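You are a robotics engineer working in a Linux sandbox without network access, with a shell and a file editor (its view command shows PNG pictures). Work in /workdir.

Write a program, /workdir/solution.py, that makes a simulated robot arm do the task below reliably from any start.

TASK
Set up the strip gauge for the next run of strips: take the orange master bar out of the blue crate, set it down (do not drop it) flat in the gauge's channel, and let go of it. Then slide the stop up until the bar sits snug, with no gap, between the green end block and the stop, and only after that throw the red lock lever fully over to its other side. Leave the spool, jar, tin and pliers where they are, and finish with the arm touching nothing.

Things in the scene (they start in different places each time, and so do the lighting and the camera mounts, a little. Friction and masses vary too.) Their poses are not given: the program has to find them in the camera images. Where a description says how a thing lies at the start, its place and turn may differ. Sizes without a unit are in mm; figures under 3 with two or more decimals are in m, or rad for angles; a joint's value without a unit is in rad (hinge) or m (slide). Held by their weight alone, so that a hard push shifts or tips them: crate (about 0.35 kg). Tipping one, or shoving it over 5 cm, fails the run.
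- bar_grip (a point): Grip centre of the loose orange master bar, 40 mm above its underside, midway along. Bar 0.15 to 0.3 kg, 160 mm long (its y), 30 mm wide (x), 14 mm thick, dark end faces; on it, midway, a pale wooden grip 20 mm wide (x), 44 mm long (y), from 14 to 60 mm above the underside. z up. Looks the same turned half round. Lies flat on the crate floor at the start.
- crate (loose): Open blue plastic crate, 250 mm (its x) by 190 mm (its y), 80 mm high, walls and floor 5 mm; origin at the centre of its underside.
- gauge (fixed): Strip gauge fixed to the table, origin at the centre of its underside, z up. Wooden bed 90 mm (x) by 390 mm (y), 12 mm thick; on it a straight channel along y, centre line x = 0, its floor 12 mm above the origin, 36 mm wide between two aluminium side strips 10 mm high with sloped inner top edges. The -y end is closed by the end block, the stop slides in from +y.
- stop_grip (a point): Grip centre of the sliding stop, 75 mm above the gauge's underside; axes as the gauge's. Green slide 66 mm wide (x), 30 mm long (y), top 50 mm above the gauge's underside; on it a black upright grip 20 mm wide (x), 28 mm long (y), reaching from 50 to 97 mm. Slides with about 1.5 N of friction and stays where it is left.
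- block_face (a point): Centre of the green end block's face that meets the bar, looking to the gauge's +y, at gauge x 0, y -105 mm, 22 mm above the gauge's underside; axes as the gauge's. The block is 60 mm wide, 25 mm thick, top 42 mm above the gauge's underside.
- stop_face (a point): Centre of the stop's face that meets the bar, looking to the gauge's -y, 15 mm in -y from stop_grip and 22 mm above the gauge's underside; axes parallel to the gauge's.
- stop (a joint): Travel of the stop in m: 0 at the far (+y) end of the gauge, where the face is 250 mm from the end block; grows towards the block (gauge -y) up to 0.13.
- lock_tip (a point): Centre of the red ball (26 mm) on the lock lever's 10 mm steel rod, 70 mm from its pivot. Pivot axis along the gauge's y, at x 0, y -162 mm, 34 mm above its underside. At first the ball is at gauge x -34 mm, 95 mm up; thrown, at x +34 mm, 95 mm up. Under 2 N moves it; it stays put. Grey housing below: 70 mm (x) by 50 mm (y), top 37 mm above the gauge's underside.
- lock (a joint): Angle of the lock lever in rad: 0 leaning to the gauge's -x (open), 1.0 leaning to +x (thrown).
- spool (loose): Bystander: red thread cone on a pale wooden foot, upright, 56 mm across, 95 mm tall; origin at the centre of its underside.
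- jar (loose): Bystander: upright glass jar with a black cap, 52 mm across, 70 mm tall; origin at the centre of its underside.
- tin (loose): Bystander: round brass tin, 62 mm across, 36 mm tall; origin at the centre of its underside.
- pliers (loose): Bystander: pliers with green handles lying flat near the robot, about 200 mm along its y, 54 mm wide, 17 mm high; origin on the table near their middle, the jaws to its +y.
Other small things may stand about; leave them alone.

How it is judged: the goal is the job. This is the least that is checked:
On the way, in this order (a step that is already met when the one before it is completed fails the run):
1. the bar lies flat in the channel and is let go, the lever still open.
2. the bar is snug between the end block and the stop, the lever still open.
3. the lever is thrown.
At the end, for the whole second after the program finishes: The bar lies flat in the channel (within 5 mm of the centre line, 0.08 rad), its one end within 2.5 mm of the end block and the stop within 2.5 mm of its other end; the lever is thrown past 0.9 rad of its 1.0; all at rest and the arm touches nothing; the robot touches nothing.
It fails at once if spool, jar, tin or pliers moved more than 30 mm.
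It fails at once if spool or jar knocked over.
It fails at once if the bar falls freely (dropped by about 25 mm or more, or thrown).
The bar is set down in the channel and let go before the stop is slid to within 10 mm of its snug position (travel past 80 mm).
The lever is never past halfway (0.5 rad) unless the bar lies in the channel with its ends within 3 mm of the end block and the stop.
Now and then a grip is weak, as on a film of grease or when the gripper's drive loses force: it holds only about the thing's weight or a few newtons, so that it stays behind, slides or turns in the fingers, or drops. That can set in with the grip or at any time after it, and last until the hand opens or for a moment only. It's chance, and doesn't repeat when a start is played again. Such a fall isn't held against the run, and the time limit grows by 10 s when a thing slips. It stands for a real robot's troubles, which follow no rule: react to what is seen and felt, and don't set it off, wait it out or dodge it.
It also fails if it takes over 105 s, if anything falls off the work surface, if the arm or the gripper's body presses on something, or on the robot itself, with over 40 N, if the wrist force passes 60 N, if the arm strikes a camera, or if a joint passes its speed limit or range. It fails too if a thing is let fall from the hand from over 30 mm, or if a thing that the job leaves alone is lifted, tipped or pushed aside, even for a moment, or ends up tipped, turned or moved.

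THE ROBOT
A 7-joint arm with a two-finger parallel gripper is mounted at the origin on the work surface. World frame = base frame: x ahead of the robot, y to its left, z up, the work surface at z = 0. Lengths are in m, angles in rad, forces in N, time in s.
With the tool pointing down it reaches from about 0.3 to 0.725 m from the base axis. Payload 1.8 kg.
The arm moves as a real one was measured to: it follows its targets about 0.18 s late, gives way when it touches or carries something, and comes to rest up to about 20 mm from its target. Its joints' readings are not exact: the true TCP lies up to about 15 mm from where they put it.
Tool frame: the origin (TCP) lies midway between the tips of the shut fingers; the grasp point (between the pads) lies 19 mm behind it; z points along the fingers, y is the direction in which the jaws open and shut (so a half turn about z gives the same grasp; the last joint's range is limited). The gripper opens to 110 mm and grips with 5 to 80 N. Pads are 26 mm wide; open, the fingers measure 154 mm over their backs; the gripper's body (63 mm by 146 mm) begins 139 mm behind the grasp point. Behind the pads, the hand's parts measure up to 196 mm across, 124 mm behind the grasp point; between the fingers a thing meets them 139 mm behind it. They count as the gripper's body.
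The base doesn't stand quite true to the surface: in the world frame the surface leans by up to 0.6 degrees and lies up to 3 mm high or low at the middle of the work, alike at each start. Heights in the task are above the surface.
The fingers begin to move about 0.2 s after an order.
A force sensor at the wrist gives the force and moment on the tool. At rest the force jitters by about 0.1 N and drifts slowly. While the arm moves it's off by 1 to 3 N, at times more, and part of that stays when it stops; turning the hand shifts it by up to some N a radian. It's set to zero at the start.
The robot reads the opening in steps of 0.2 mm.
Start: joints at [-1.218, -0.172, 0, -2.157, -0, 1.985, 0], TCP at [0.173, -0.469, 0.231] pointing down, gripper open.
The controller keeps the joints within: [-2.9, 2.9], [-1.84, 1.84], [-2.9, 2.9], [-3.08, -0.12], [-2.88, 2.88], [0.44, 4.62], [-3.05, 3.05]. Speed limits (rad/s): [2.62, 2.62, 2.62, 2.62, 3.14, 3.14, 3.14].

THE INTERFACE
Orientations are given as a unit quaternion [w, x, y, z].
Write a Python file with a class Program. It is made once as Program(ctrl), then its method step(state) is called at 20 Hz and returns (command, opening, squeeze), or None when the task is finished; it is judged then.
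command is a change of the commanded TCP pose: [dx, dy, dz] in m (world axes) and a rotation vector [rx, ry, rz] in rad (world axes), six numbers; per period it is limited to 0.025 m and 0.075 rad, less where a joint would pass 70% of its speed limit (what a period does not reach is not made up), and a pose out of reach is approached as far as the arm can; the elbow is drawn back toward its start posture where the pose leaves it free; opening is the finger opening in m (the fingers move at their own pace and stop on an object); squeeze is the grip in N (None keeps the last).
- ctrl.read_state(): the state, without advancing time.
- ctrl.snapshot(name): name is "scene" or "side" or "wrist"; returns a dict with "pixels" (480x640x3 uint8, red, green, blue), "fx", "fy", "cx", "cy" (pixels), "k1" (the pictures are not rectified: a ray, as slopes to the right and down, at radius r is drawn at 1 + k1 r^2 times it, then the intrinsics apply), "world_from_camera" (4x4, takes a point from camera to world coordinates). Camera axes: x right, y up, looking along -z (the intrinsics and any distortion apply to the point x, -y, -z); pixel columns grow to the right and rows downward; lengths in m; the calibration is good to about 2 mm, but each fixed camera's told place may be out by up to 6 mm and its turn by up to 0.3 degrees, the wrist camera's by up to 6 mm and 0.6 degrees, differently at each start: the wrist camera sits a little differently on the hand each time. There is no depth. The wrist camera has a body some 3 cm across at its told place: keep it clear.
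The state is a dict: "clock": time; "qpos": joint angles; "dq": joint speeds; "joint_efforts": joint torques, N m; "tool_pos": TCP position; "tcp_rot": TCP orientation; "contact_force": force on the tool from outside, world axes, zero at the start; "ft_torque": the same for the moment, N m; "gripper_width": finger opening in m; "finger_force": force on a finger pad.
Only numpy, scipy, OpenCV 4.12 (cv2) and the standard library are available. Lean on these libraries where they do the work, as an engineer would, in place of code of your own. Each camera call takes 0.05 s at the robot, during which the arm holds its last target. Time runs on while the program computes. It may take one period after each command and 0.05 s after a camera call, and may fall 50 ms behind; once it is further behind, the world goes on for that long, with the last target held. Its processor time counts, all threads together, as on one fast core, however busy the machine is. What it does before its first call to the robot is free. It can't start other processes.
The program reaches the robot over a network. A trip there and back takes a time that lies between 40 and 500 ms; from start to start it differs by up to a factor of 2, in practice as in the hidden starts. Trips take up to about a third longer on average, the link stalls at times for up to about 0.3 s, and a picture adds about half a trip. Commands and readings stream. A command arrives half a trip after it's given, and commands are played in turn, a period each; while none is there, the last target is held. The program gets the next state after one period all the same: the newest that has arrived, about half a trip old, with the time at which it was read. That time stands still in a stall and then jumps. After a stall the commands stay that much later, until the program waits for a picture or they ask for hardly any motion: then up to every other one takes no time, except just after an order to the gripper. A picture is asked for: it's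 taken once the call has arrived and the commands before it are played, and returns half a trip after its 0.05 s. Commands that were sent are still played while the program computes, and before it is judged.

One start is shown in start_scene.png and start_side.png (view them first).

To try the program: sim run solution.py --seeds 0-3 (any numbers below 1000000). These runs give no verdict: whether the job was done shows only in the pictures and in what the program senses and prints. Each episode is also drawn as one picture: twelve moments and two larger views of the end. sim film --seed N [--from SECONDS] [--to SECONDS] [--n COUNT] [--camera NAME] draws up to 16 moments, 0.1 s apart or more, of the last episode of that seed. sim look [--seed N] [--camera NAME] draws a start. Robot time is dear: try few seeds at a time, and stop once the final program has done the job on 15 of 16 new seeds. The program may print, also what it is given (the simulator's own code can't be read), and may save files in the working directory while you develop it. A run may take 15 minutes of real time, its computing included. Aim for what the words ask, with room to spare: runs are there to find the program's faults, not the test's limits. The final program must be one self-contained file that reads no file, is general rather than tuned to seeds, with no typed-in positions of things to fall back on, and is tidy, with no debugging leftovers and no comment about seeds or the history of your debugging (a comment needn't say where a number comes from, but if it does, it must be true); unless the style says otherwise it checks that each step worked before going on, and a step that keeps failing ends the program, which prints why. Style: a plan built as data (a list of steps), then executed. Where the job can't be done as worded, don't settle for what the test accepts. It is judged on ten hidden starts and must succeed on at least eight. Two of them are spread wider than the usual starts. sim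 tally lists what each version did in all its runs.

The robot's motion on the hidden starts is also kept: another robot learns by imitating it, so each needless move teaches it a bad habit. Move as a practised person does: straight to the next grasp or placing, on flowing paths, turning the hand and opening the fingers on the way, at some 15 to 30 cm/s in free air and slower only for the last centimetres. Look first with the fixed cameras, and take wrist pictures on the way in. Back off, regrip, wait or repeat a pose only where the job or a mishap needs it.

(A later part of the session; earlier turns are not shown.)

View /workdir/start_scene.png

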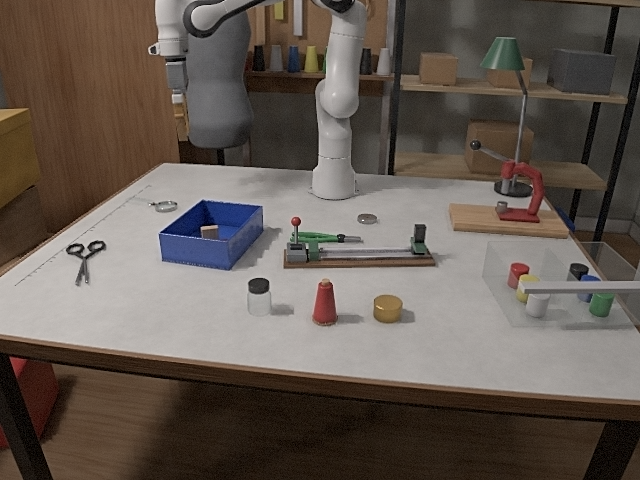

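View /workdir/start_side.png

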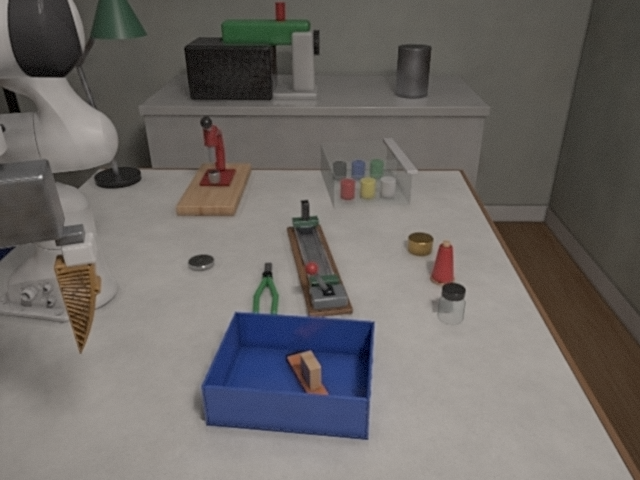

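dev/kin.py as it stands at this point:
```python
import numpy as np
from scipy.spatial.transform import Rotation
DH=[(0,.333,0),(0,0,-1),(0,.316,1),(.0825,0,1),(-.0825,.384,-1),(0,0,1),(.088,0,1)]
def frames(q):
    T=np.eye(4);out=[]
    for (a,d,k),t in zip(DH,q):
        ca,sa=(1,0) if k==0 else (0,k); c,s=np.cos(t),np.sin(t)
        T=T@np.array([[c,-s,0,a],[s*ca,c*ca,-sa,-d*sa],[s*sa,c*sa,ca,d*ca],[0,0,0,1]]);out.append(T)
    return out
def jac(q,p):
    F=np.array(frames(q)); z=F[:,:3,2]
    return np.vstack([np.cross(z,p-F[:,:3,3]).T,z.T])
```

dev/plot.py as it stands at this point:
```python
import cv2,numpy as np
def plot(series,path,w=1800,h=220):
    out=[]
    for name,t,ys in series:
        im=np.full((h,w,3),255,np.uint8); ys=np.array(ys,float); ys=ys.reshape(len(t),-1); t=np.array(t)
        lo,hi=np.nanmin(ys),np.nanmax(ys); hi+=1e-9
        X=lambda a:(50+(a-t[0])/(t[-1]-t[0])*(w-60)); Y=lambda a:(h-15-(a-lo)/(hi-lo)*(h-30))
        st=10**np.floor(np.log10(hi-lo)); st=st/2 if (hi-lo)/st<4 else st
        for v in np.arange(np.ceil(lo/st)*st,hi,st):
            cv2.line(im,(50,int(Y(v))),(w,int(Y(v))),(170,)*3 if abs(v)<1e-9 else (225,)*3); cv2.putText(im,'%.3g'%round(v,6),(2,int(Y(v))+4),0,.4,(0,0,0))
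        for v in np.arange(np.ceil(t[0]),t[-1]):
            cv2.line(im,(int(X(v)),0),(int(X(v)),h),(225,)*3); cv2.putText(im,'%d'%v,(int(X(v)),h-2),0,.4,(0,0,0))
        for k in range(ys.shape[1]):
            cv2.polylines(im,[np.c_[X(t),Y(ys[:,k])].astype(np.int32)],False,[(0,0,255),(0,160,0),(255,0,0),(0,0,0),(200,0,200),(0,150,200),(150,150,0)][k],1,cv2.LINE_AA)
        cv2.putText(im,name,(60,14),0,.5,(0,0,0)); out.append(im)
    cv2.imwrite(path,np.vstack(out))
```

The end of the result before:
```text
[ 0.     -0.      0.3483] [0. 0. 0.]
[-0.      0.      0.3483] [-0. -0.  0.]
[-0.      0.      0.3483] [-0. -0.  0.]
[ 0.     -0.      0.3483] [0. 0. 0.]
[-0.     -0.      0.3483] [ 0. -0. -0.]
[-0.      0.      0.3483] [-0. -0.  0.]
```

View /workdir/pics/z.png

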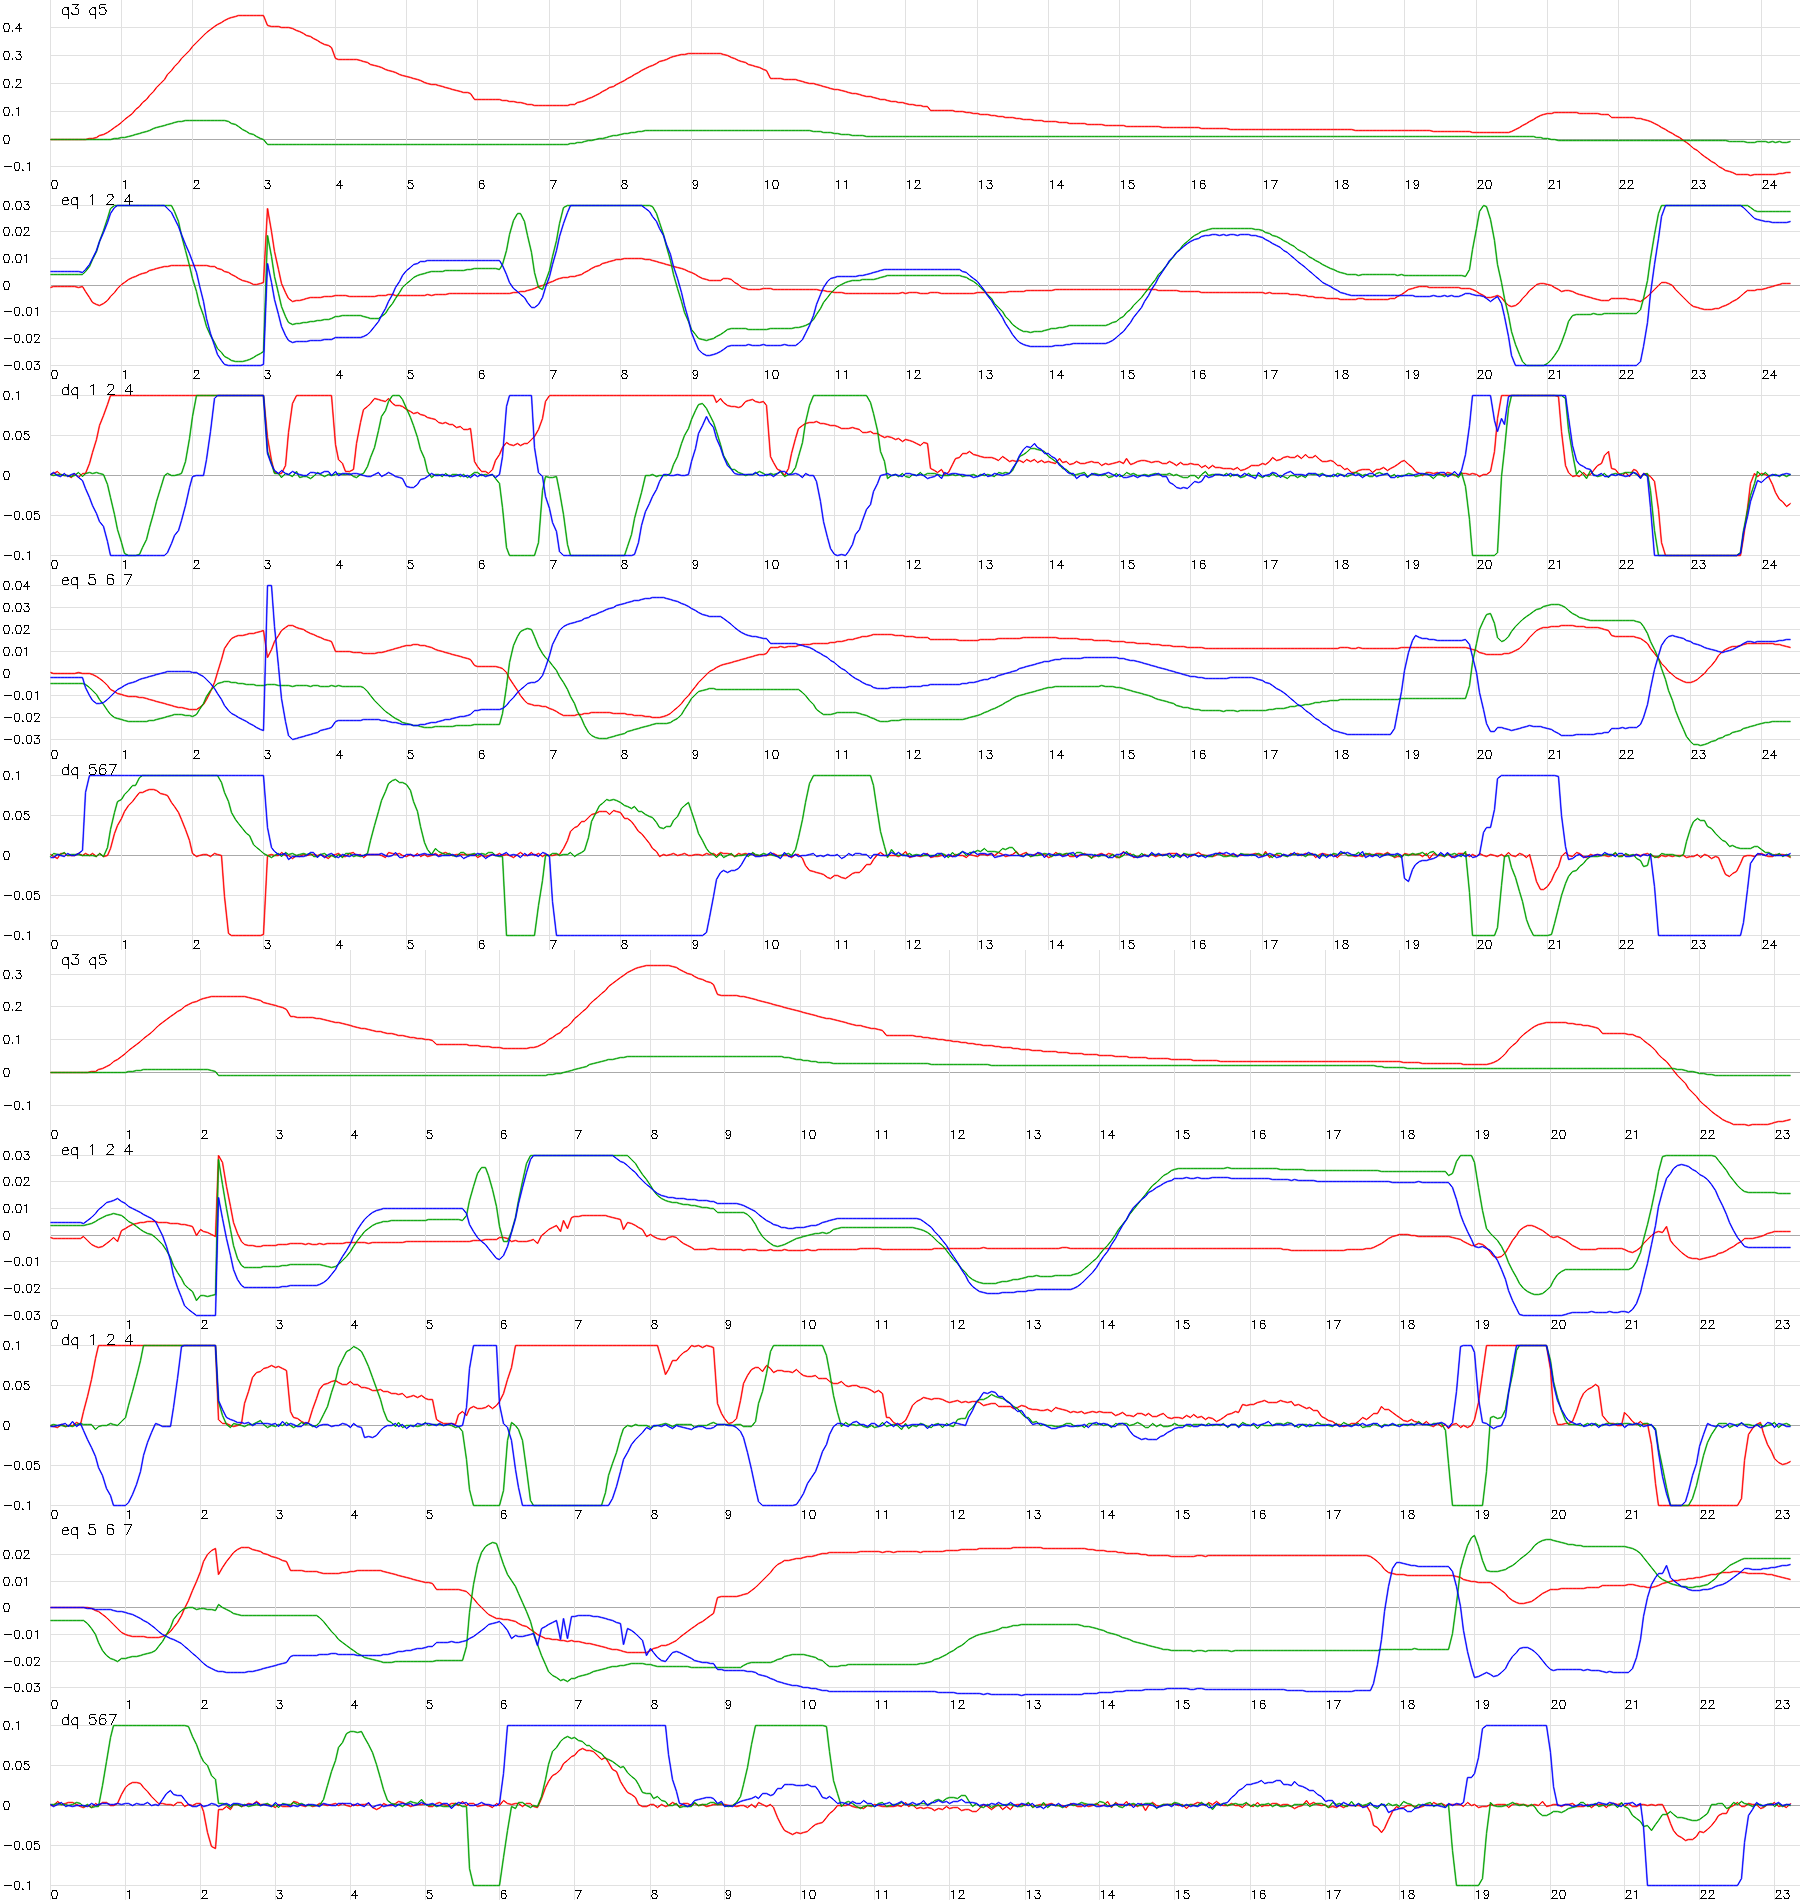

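```bash
cd /workdir; cat > dev/fit.py <<'E'
import pickle,glob,sys
from kin import *
from plot import plot
from scipy.optimize import least_squares
np.set_printoptions(precision=4,suppress=True,linewidth=150)
Q0=np.array([-1.218,-.172,0,-2.157,0,1.985,0])
def tcp(q):
    F=frames(q)[-1]; return F[:3,3]+F[:3,2]*.3483,F[:3,:3]
def load(f,g):
    d=pickle.load(open(f,'rb')); L=d['log']
    c=np.array([l[0] for l in L]); t=np.array([l[1]['clock'] for l in L]); tc=t.copy()
    for x in d['pics']:
        if x[3]<len(L): tc[x[3]]=x[2]['clock']
    tc[0]=tc[1]-.05
    q=np.array([l[1]['qpos'] for l in L]); dq=np.array([l[1]['dq'] for l in L]); tau=np.array([l[1]['joint_efforts'] for l in L])
    p0,R0=tcp(Q0); qc=Q0.copy(); QC=[]
    for x in c:
        pd=p0+x[:3]-c[0,:3]; Rd=Rotation.from_rotvec([0,0,x[3]-c[0,3]]).as_matrix()@R0
        for it in range(3):
            p,R=tcp(qc); J=jac(qc,p); Jp=np.linalg.pinv(J)
            qc=qc+Jp@np.r_[pd-p,Rotation.from_matrix(Rd@R.T).as_rotvec()]+(it==0)*g*(np.eye(7)-Jp@J)@(Q0-qc)
        QC.append(qc)
    return t,tc,q,dq,tau,np.array(QC)
fs=('data/ex_788691.pkl','data/ex_479468.pkl')
if __name__=='__main__':
  for g in (.005,.01,.015,.02,.03):
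    for f in fs:
        t,tc,q,dq,tau,QC=load(f,g); qc=np.array([np.interp(t-.4,tc,QC[:,j]) for j in range(7)]).T
        print(g,(qc-q).std(0),(qc-q).mean(0))
E
python3 dev/fit.py
```

```text
0.005 [0.2763 0.0496 0.2745 0.0267 0.1069 0.0208 0.0865] [-0.62    0.0056  0.625   0.0029 -0.0423  0.0015  0.0255]
0.005 [0.2841 0.0318 0.2779 0.021  0.0602 0.0179 0.0506] [-0.5299 -0.0246  0.5283  0.0003  0.0324  0.0007 -0.0141]
0.01 [0.2681 0.0448 0.266  0.0266 0.0976 0.02   0.0802] [-0.5796  0.0032  0.584   0.0027 -0.0377  0.0023  0.0224]
0.01 [0.2795 0.0317 0.2732 0.021  0.0601 0.0178 0.0505] [-0.5233 -0.0244  0.5217  0.0002  0.0321  0.0007 -0.0139]
0.015 [0.271  0.0434 0.2686 0.0266 0.0948 0.0197 0.0784] [-0.5628  0.0017  0.5668  0.0026 -0.0348  0.0026  0.0204]
0.015 [0.278  0.0319 0.2716 0.021  0.0606 0.0178 0.0509] [-0.5204 -0.0246  0.5188  0.0003  0.0324  0.0006 -0.0141]
0.02 [0.2766 0.0431 0.2738 0.0266 0.0942 0.0195 0.0783] [-0.555   0.0003  0.5587  0.0026 -0.0322  0.0027  0.0185]
0.02 [0.2779 0.0322 0.2713 0.021  0.0614 0.0178 0.0515] [-0.5193 -0.0248  0.5176  0.0003  0.0329  0.0006 -0.0145]
0.03 [0.289  0.0441 0.2853 0.0266 0.0958 0.0192 0.0801] [-0.5504 -0.0024  0.5533  0.0026 -0.0273  0.0026  0.015 ]
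0.03 [0.279  0.0328 0.2721 0.021  0.0628 0.0178 0.0525] [-0.519  -0.0254  0.5171  0.0003  0.0339  0.0005 -0.0152]
```

```bash
cd /workdir; sed -i 's/@(Q0-qc)/@((Q0-qc)*np.eye(7)[2])/; s/(.005,.01,.015,.02,.03)/(.02,.03,.04,.05,.06)/' dev/fit.py; python3 dev/fit.py
```

```text
0.02 [0.0481 0.024  0.0467 0.0262 0.0213 0.0167 0.0329] [-0.0919 -0.0067  0.0936  0.0016 -0.0094  0.0062  0.0035]
0.02 [0.0348 0.0209 0.0335 0.0211 0.0171 0.0172 0.0194] [-0.0673 -0.0096  0.0691 -0.0003 -0.0066  0.003   0.0153]
0.03 [0.0155 0.0237 0.0159 0.0262 0.0142 0.0168 0.0292] [-0.0207 -0.0068  0.0223  0.0016 -0.0072  0.0064  0.0021]
0.03 [0.0113 0.0206 0.0116 0.0211 0.0132 0.0173 0.0189] [-0.0132 -0.0091  0.0151 -0.0004 -0.0092  0.0031  0.0172]
0.04 [0.0124 0.0236 0.0142 0.0262 0.0114 0.0168 0.0277] [ 0.017  -0.0068 -0.0154  0.0016 -0.0061  0.0065  0.0014]
0.04 [0.0105 0.0204 0.0119 0.0212 0.0118 0.0174 0.0193] [ 0.0159 -0.0089 -0.0139 -0.0004 -0.0103  0.0032  0.0181]
0.05 [0.0283 0.0235 0.0293 0.0261 0.0105 0.0168 0.0271] [ 0.0399 -0.0068 -0.0383  0.0015 -0.0055  0.0065  0.001 ]
0.05 [0.0209 0.0204 0.0218 0.0212 0.0115 0.0174 0.0199] [ 0.0337 -0.0088 -0.0317 -0.0004 -0.0109  0.0032  0.0186]
0.06 [0.0411 0.0235 0.0419 0.0261 0.0105 0.0168 0.0269] [ 0.0552 -0.0067 -0.0537  0.0015 -0.0051  0.0065  0.0007]
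0.06 [0.0298 0.0203 0.0304 0.0212 0.0118 0.0174 0.0205] [ 0.0457 -0.0087 -0.0437 -0.0004 -0.0112  0.0032  0.0189]
```

```bash
cd /workdir; cat > dev/fit2.py <<'E'
from fit import *
def grav(q):
    F=frames(q); Y=np.zeros((7,28)); up=np.array([0,0,9.81])
    for i in range(7):
        for j in range(i+1):
            z=F[j][:3,2]; Y[j,4*i]=z@np.cross(F[i][:3,3]-F[j][:3,3],up)
            for k in range(3): Y[j,4*i+1+k]=z@np.cross(F[i][:3,k],up)
    return Y
Dt=[load(f,.035) for f in fs]
G=[[grav(a) for a in d[2]] for d in Dt]
for off in (.107,):
 JJ=[[jac(a,frames(a)[-1][:3,3]+frames(a)[-1][:3,2]*off) for a in d[2]] for d in Dt]
 for lag in (.2,.23,.26,.3):
    A=[];b=[]
    for (t,tc,q,dq,tau,QC),Gs,Js in zip(Dt,G,JJ):
        e=np.array([np.interp(t-lag,tc,QC[:,j]) for j in range(7)]).T-q
        for i in range(5,len(t)-1):
            if t[i]-t[i-5]>.27 or t[i+1]-t[i]>.06: continue
            J=Js[i]; P=J[:3].T@J[:3]; R=J[3:].T@J[3:]
            A.append(np.c_[np.diag(e[i]),P@e[i],R@e[i],-np.diag(dq[i]),-P@dq[i],-R@dq[i],Gs[i]]);b.append(tau[i])
    A=np.vstack(A);b=np.concatenate(b); x=np.linalg.lstsq(A,b,rcond=1e-6)[0]
    print(off,lag,x[:9],x[9:18],(A@x-b).reshape(-1,7).std(0))
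S=[]
for (t,tc,q,dq,tau,QC),Gs in zip(Dt,G):
    e=np.array([np.interp(t-.4,tc,QC[:,j]) for j in range(7)]).T-q
    for js in ([0,2],[1,3],[4,5,6]): S+=[('e%s'%js,t,np.clip(e[:,js],-.05,.05))]
    S+=[('tau',t,tau-np.array(Gs)@x[18:])]
plot(S,'pics/z.png')
E
python3 dev/fit2.py
```

View /workdir/pics/z.png

```text
0.107 0.2 [ 42.8676  23.8651  32.2032  20.373   31.2285  11.8227   9.1792 125.6808   8.6913] [ 6.7527  3.311   5.5073  3.3322  5.6001  1.0638  1.8774 21.5403  2.1431] [0.2786 0.5298 0.2587 0.5007 0.1099 0.1875 0.1678]
0.107 0.23 [ 44.8902  24.5903  34.0519  22.205   34.0516  14.5619  10.006  168.7888  10.1231] [ 5.6178  3.3818  4.8666  3.8242  5.7628  1.5478  1.8231 27.1418  2.218 ] [0.261  0.457  0.238  0.4284 0.0954 0.1615 0.1305]
0.107 0.26 [ 46.276   24.8408  36.7101  23.4742  36.7618  17.8145  10.4991 229.3338  11.6272] [ 4.096   3.4509  4.0725  4.1722  5.6568  2.0239  1.6569 33.7618  2.2157] [0.2413 0.3667 0.2134 0.3378 0.0803 0.1249 0.0912]
0.107 0.3 [ 46.5654  24.718   41.8455  23.3639  39.7178  22.4296  10.4215 344.6794  13.7223] [ 1.3993  3.7677  2.5495  4.2346  4.8976  2.4242  1.2711 42.6875  2.0745] [0.2198 0.2173 0.1834 0.1864 0.0632 0.0576 0.045 ]
```

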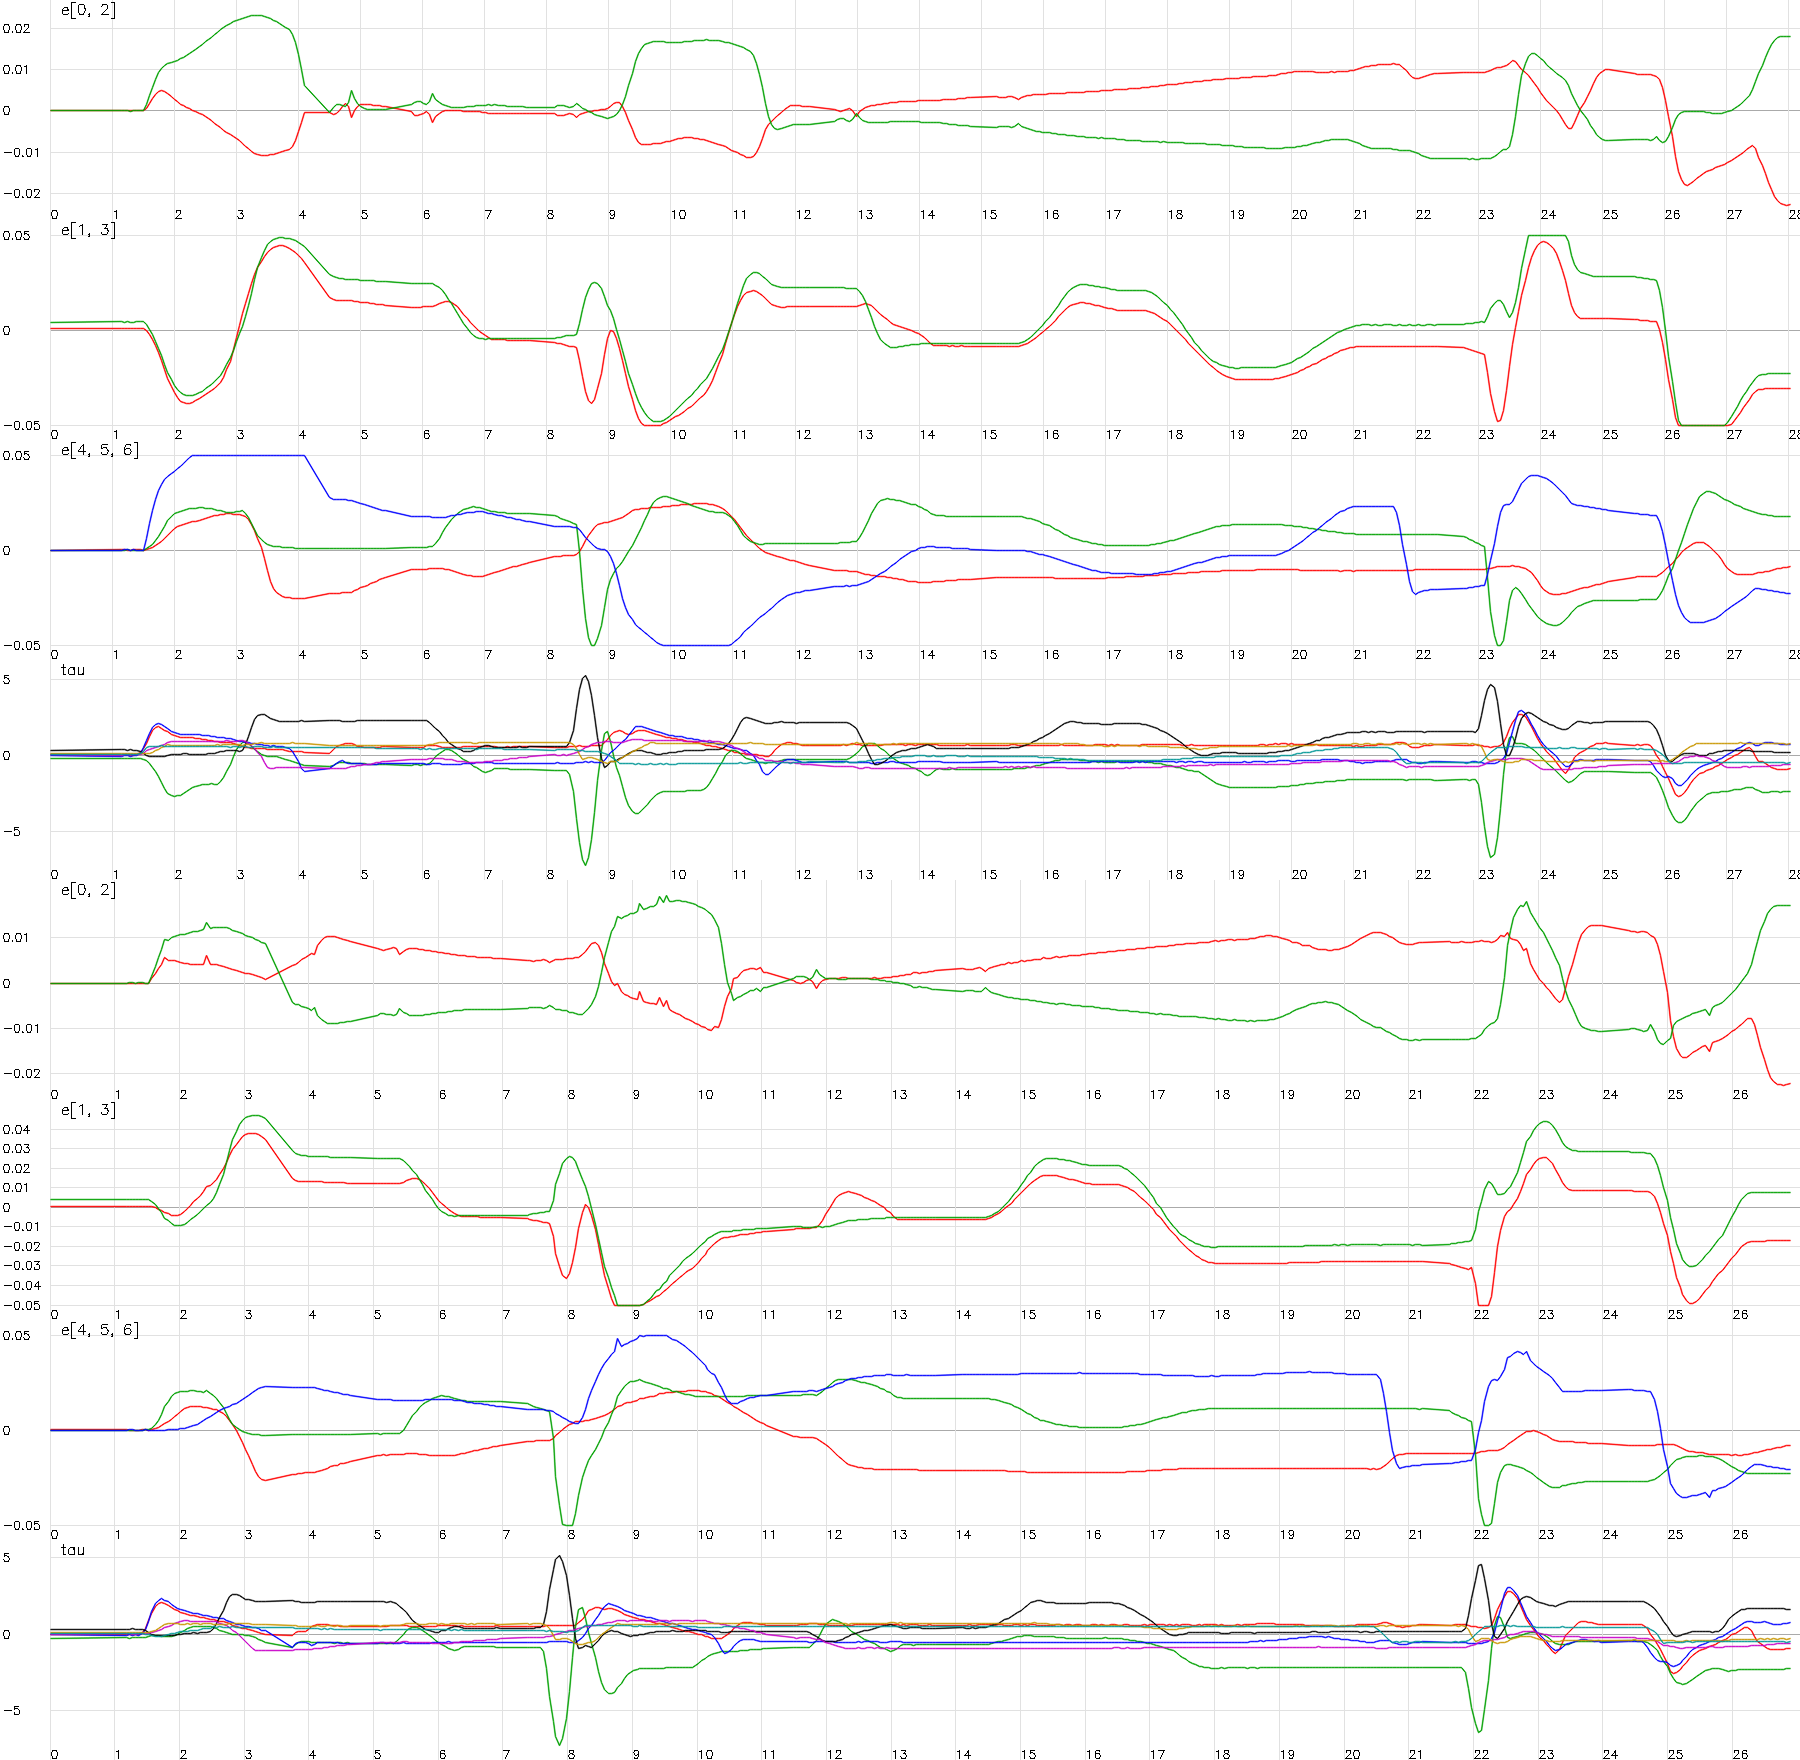

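```bash
cd /workdir; cat > dev/fit3.py <<'E'
exec(open('dev/fit2.py').read().split('for off in')[0])
for off,lag in ((.107,.31),(.107,.32),(.107,.335),(.05,.32),(.15,.32),(.2,.32),(.107,.315)):
    JJ=[[jac(a,frames(a)[-1][:3,3]+frames(a)[-1][:3,2]*off) for a in d[2]] for d in Dt]
    A=[];b=[];V=[];A2=[]
    for (t,tc,q,dq,tau,QC),Gs,Js in zip(Dt,G,JJ):
        e=np.array([np.interp(t-lag,tc,QC[:,j]) for j in range(7)]).T-q
        for i in range(5,len(t)-1):
            if t[i]-t[i-5]>.27 or t[i+1]-t[i]>.06: continue
            J=Js[i]; P=J[:3].T@J[:3]; R=J[3:].T@J[3:]
            A.append(np.c_[np.diag(e[i]),P@e[i],R@e[i],-np.diag(dq[i]),-P@dq[i],-R@dq[i],Gs[i]]);b.append(tau[i]);V.append(dq[i]);A2.append((dq[i+1]-dq[i-1])/.1)
    A=np.vstack(A);b=np.concatenate(b); x=np.linalg.lstsq(A,b,rcond=1e-6)[0]
    print(off,lag,x[:9].round(1),x[9:18].round(1),(A@x-b).reshape(-1,7).std(0))
net=(b-A[:,18:]@x[18:]).reshape(-1,7);V=np.array(V);A2=np.array(A2)
for j in range(7):
    for nm,lo,hi in (('slow',.008,.1),('fast',.1,3)):
        o=[]
        for s in (1,-1):
            m=(s*V[:,j]>lo)&(s*V[:,j]<hi)&(np.abs(A2[:,:4]).max(1)<.5); o+=[m.sum(),np.median(net[m,j]).round(2) if m.any() else 0,net[m,j].std().round(2) if m.any() else 0]
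        print(j+1,nm,*o)
E
python3 dev/fit3.py
```

```text
0.107 0.31 [ 46.3  24.8  43.1  23.   40.2  23.4  10.3 375.6  14.3] [ 0.7  3.9  2.1  4.1  4.6  2.4  1.2 43.8  2. ] [0.2193 0.1847 0.1823 0.1528 0.0606 0.0412 0.0392]
0.107 0.32 [ 46.   24.9  44.6  22.4  40.7  24.2  10.1 409.7  14.8] [-0.1  4.1  1.5  4.   4.2  2.4  1.  44.8  1.9] [0.2194 0.1528 0.1819 0.1209 0.059  0.0272 0.0359]
0.107 0.335 [ 45.6  25.2  46.7  21.2  41.1  25.2   9.7 462.5  15.6] [-1.3  4.4  0.6  3.8  3.6  2.2  0.9 45.3  1.8] [0.2281 0.1284 0.191  0.1024 0.0595 0.0296 0.0393]
0.05 0.32 [ 37.9  16.5  51.1  27.7  42.5  20.    9.8 420.5  15.2] [-0.9  3.1  1.9  4.8  4.3  1.5  1.  46.2  2. ] [0.2051 0.1655 0.1993 0.121  0.079  0.1365 0.0365]
0.15 0.32 [ 52.6  32.   39.9  19.7  39.5  26.7  10.5 382.7  14.2] [ 0.6  4.9  1.3  3.6  4.2  2.9  1.1 41.4  1.9] [0.2454 0.157  0.1848 0.1492 0.0605 0.0756 0.0356]
0.2 0.32 [ 59.6  39.9  35.4  18.2  38.4  28.8  11.  340.6  13.3] [ 1.4  5.8  1.1  3.3  4.3  3.4  1.1 36.2  1.8] [0.2779 0.1777 0.2042 0.2058 0.0713 0.142  0.0356]
0.107 0.315 [ 46.2  24.8  43.8  22.7  40.5  23.8  10.2 392.4  14.5] [ 0.3  4.   1.8  4.1  4.4  2.4  1.1 44.4  2. ] [0.2189 0.1682 0.1816 0.1362 0.0596 0.0335 0.0371]
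1 slow 428 0.62 0.19 14 -0.95 0.29
1 fast 144 0.74 0.49 26 -0.88 0.52
2 slow 101 -0.39 0.52 33 -2.44 0.49
2 fast 62 -0.27 0.46 53 -2.61 0.44
3 slow 46 0.63 0.62 339 -0.51 0.13
3 fast 100 1.18 0.41 44 -0.54 0.34
4 slow 44 2.21 0.12 108 0.28 0.24
4 fast 26 2.36 0.13 78 0.2 0.15
5 slow 77 0.9 0.04 65 -0.9 0.05
5 fast 0 0 0 9 -0.83 0.01
6 slow 158 0.78 0.07 14 -0.39 0.03
6 fast 63 0.72 0.04 7 -0.31 0.06
7 slow 54 0.52 0.02 17 -0.5 0.01
7 fast 75 0.53 0.04 62 -0.54 0.04
```

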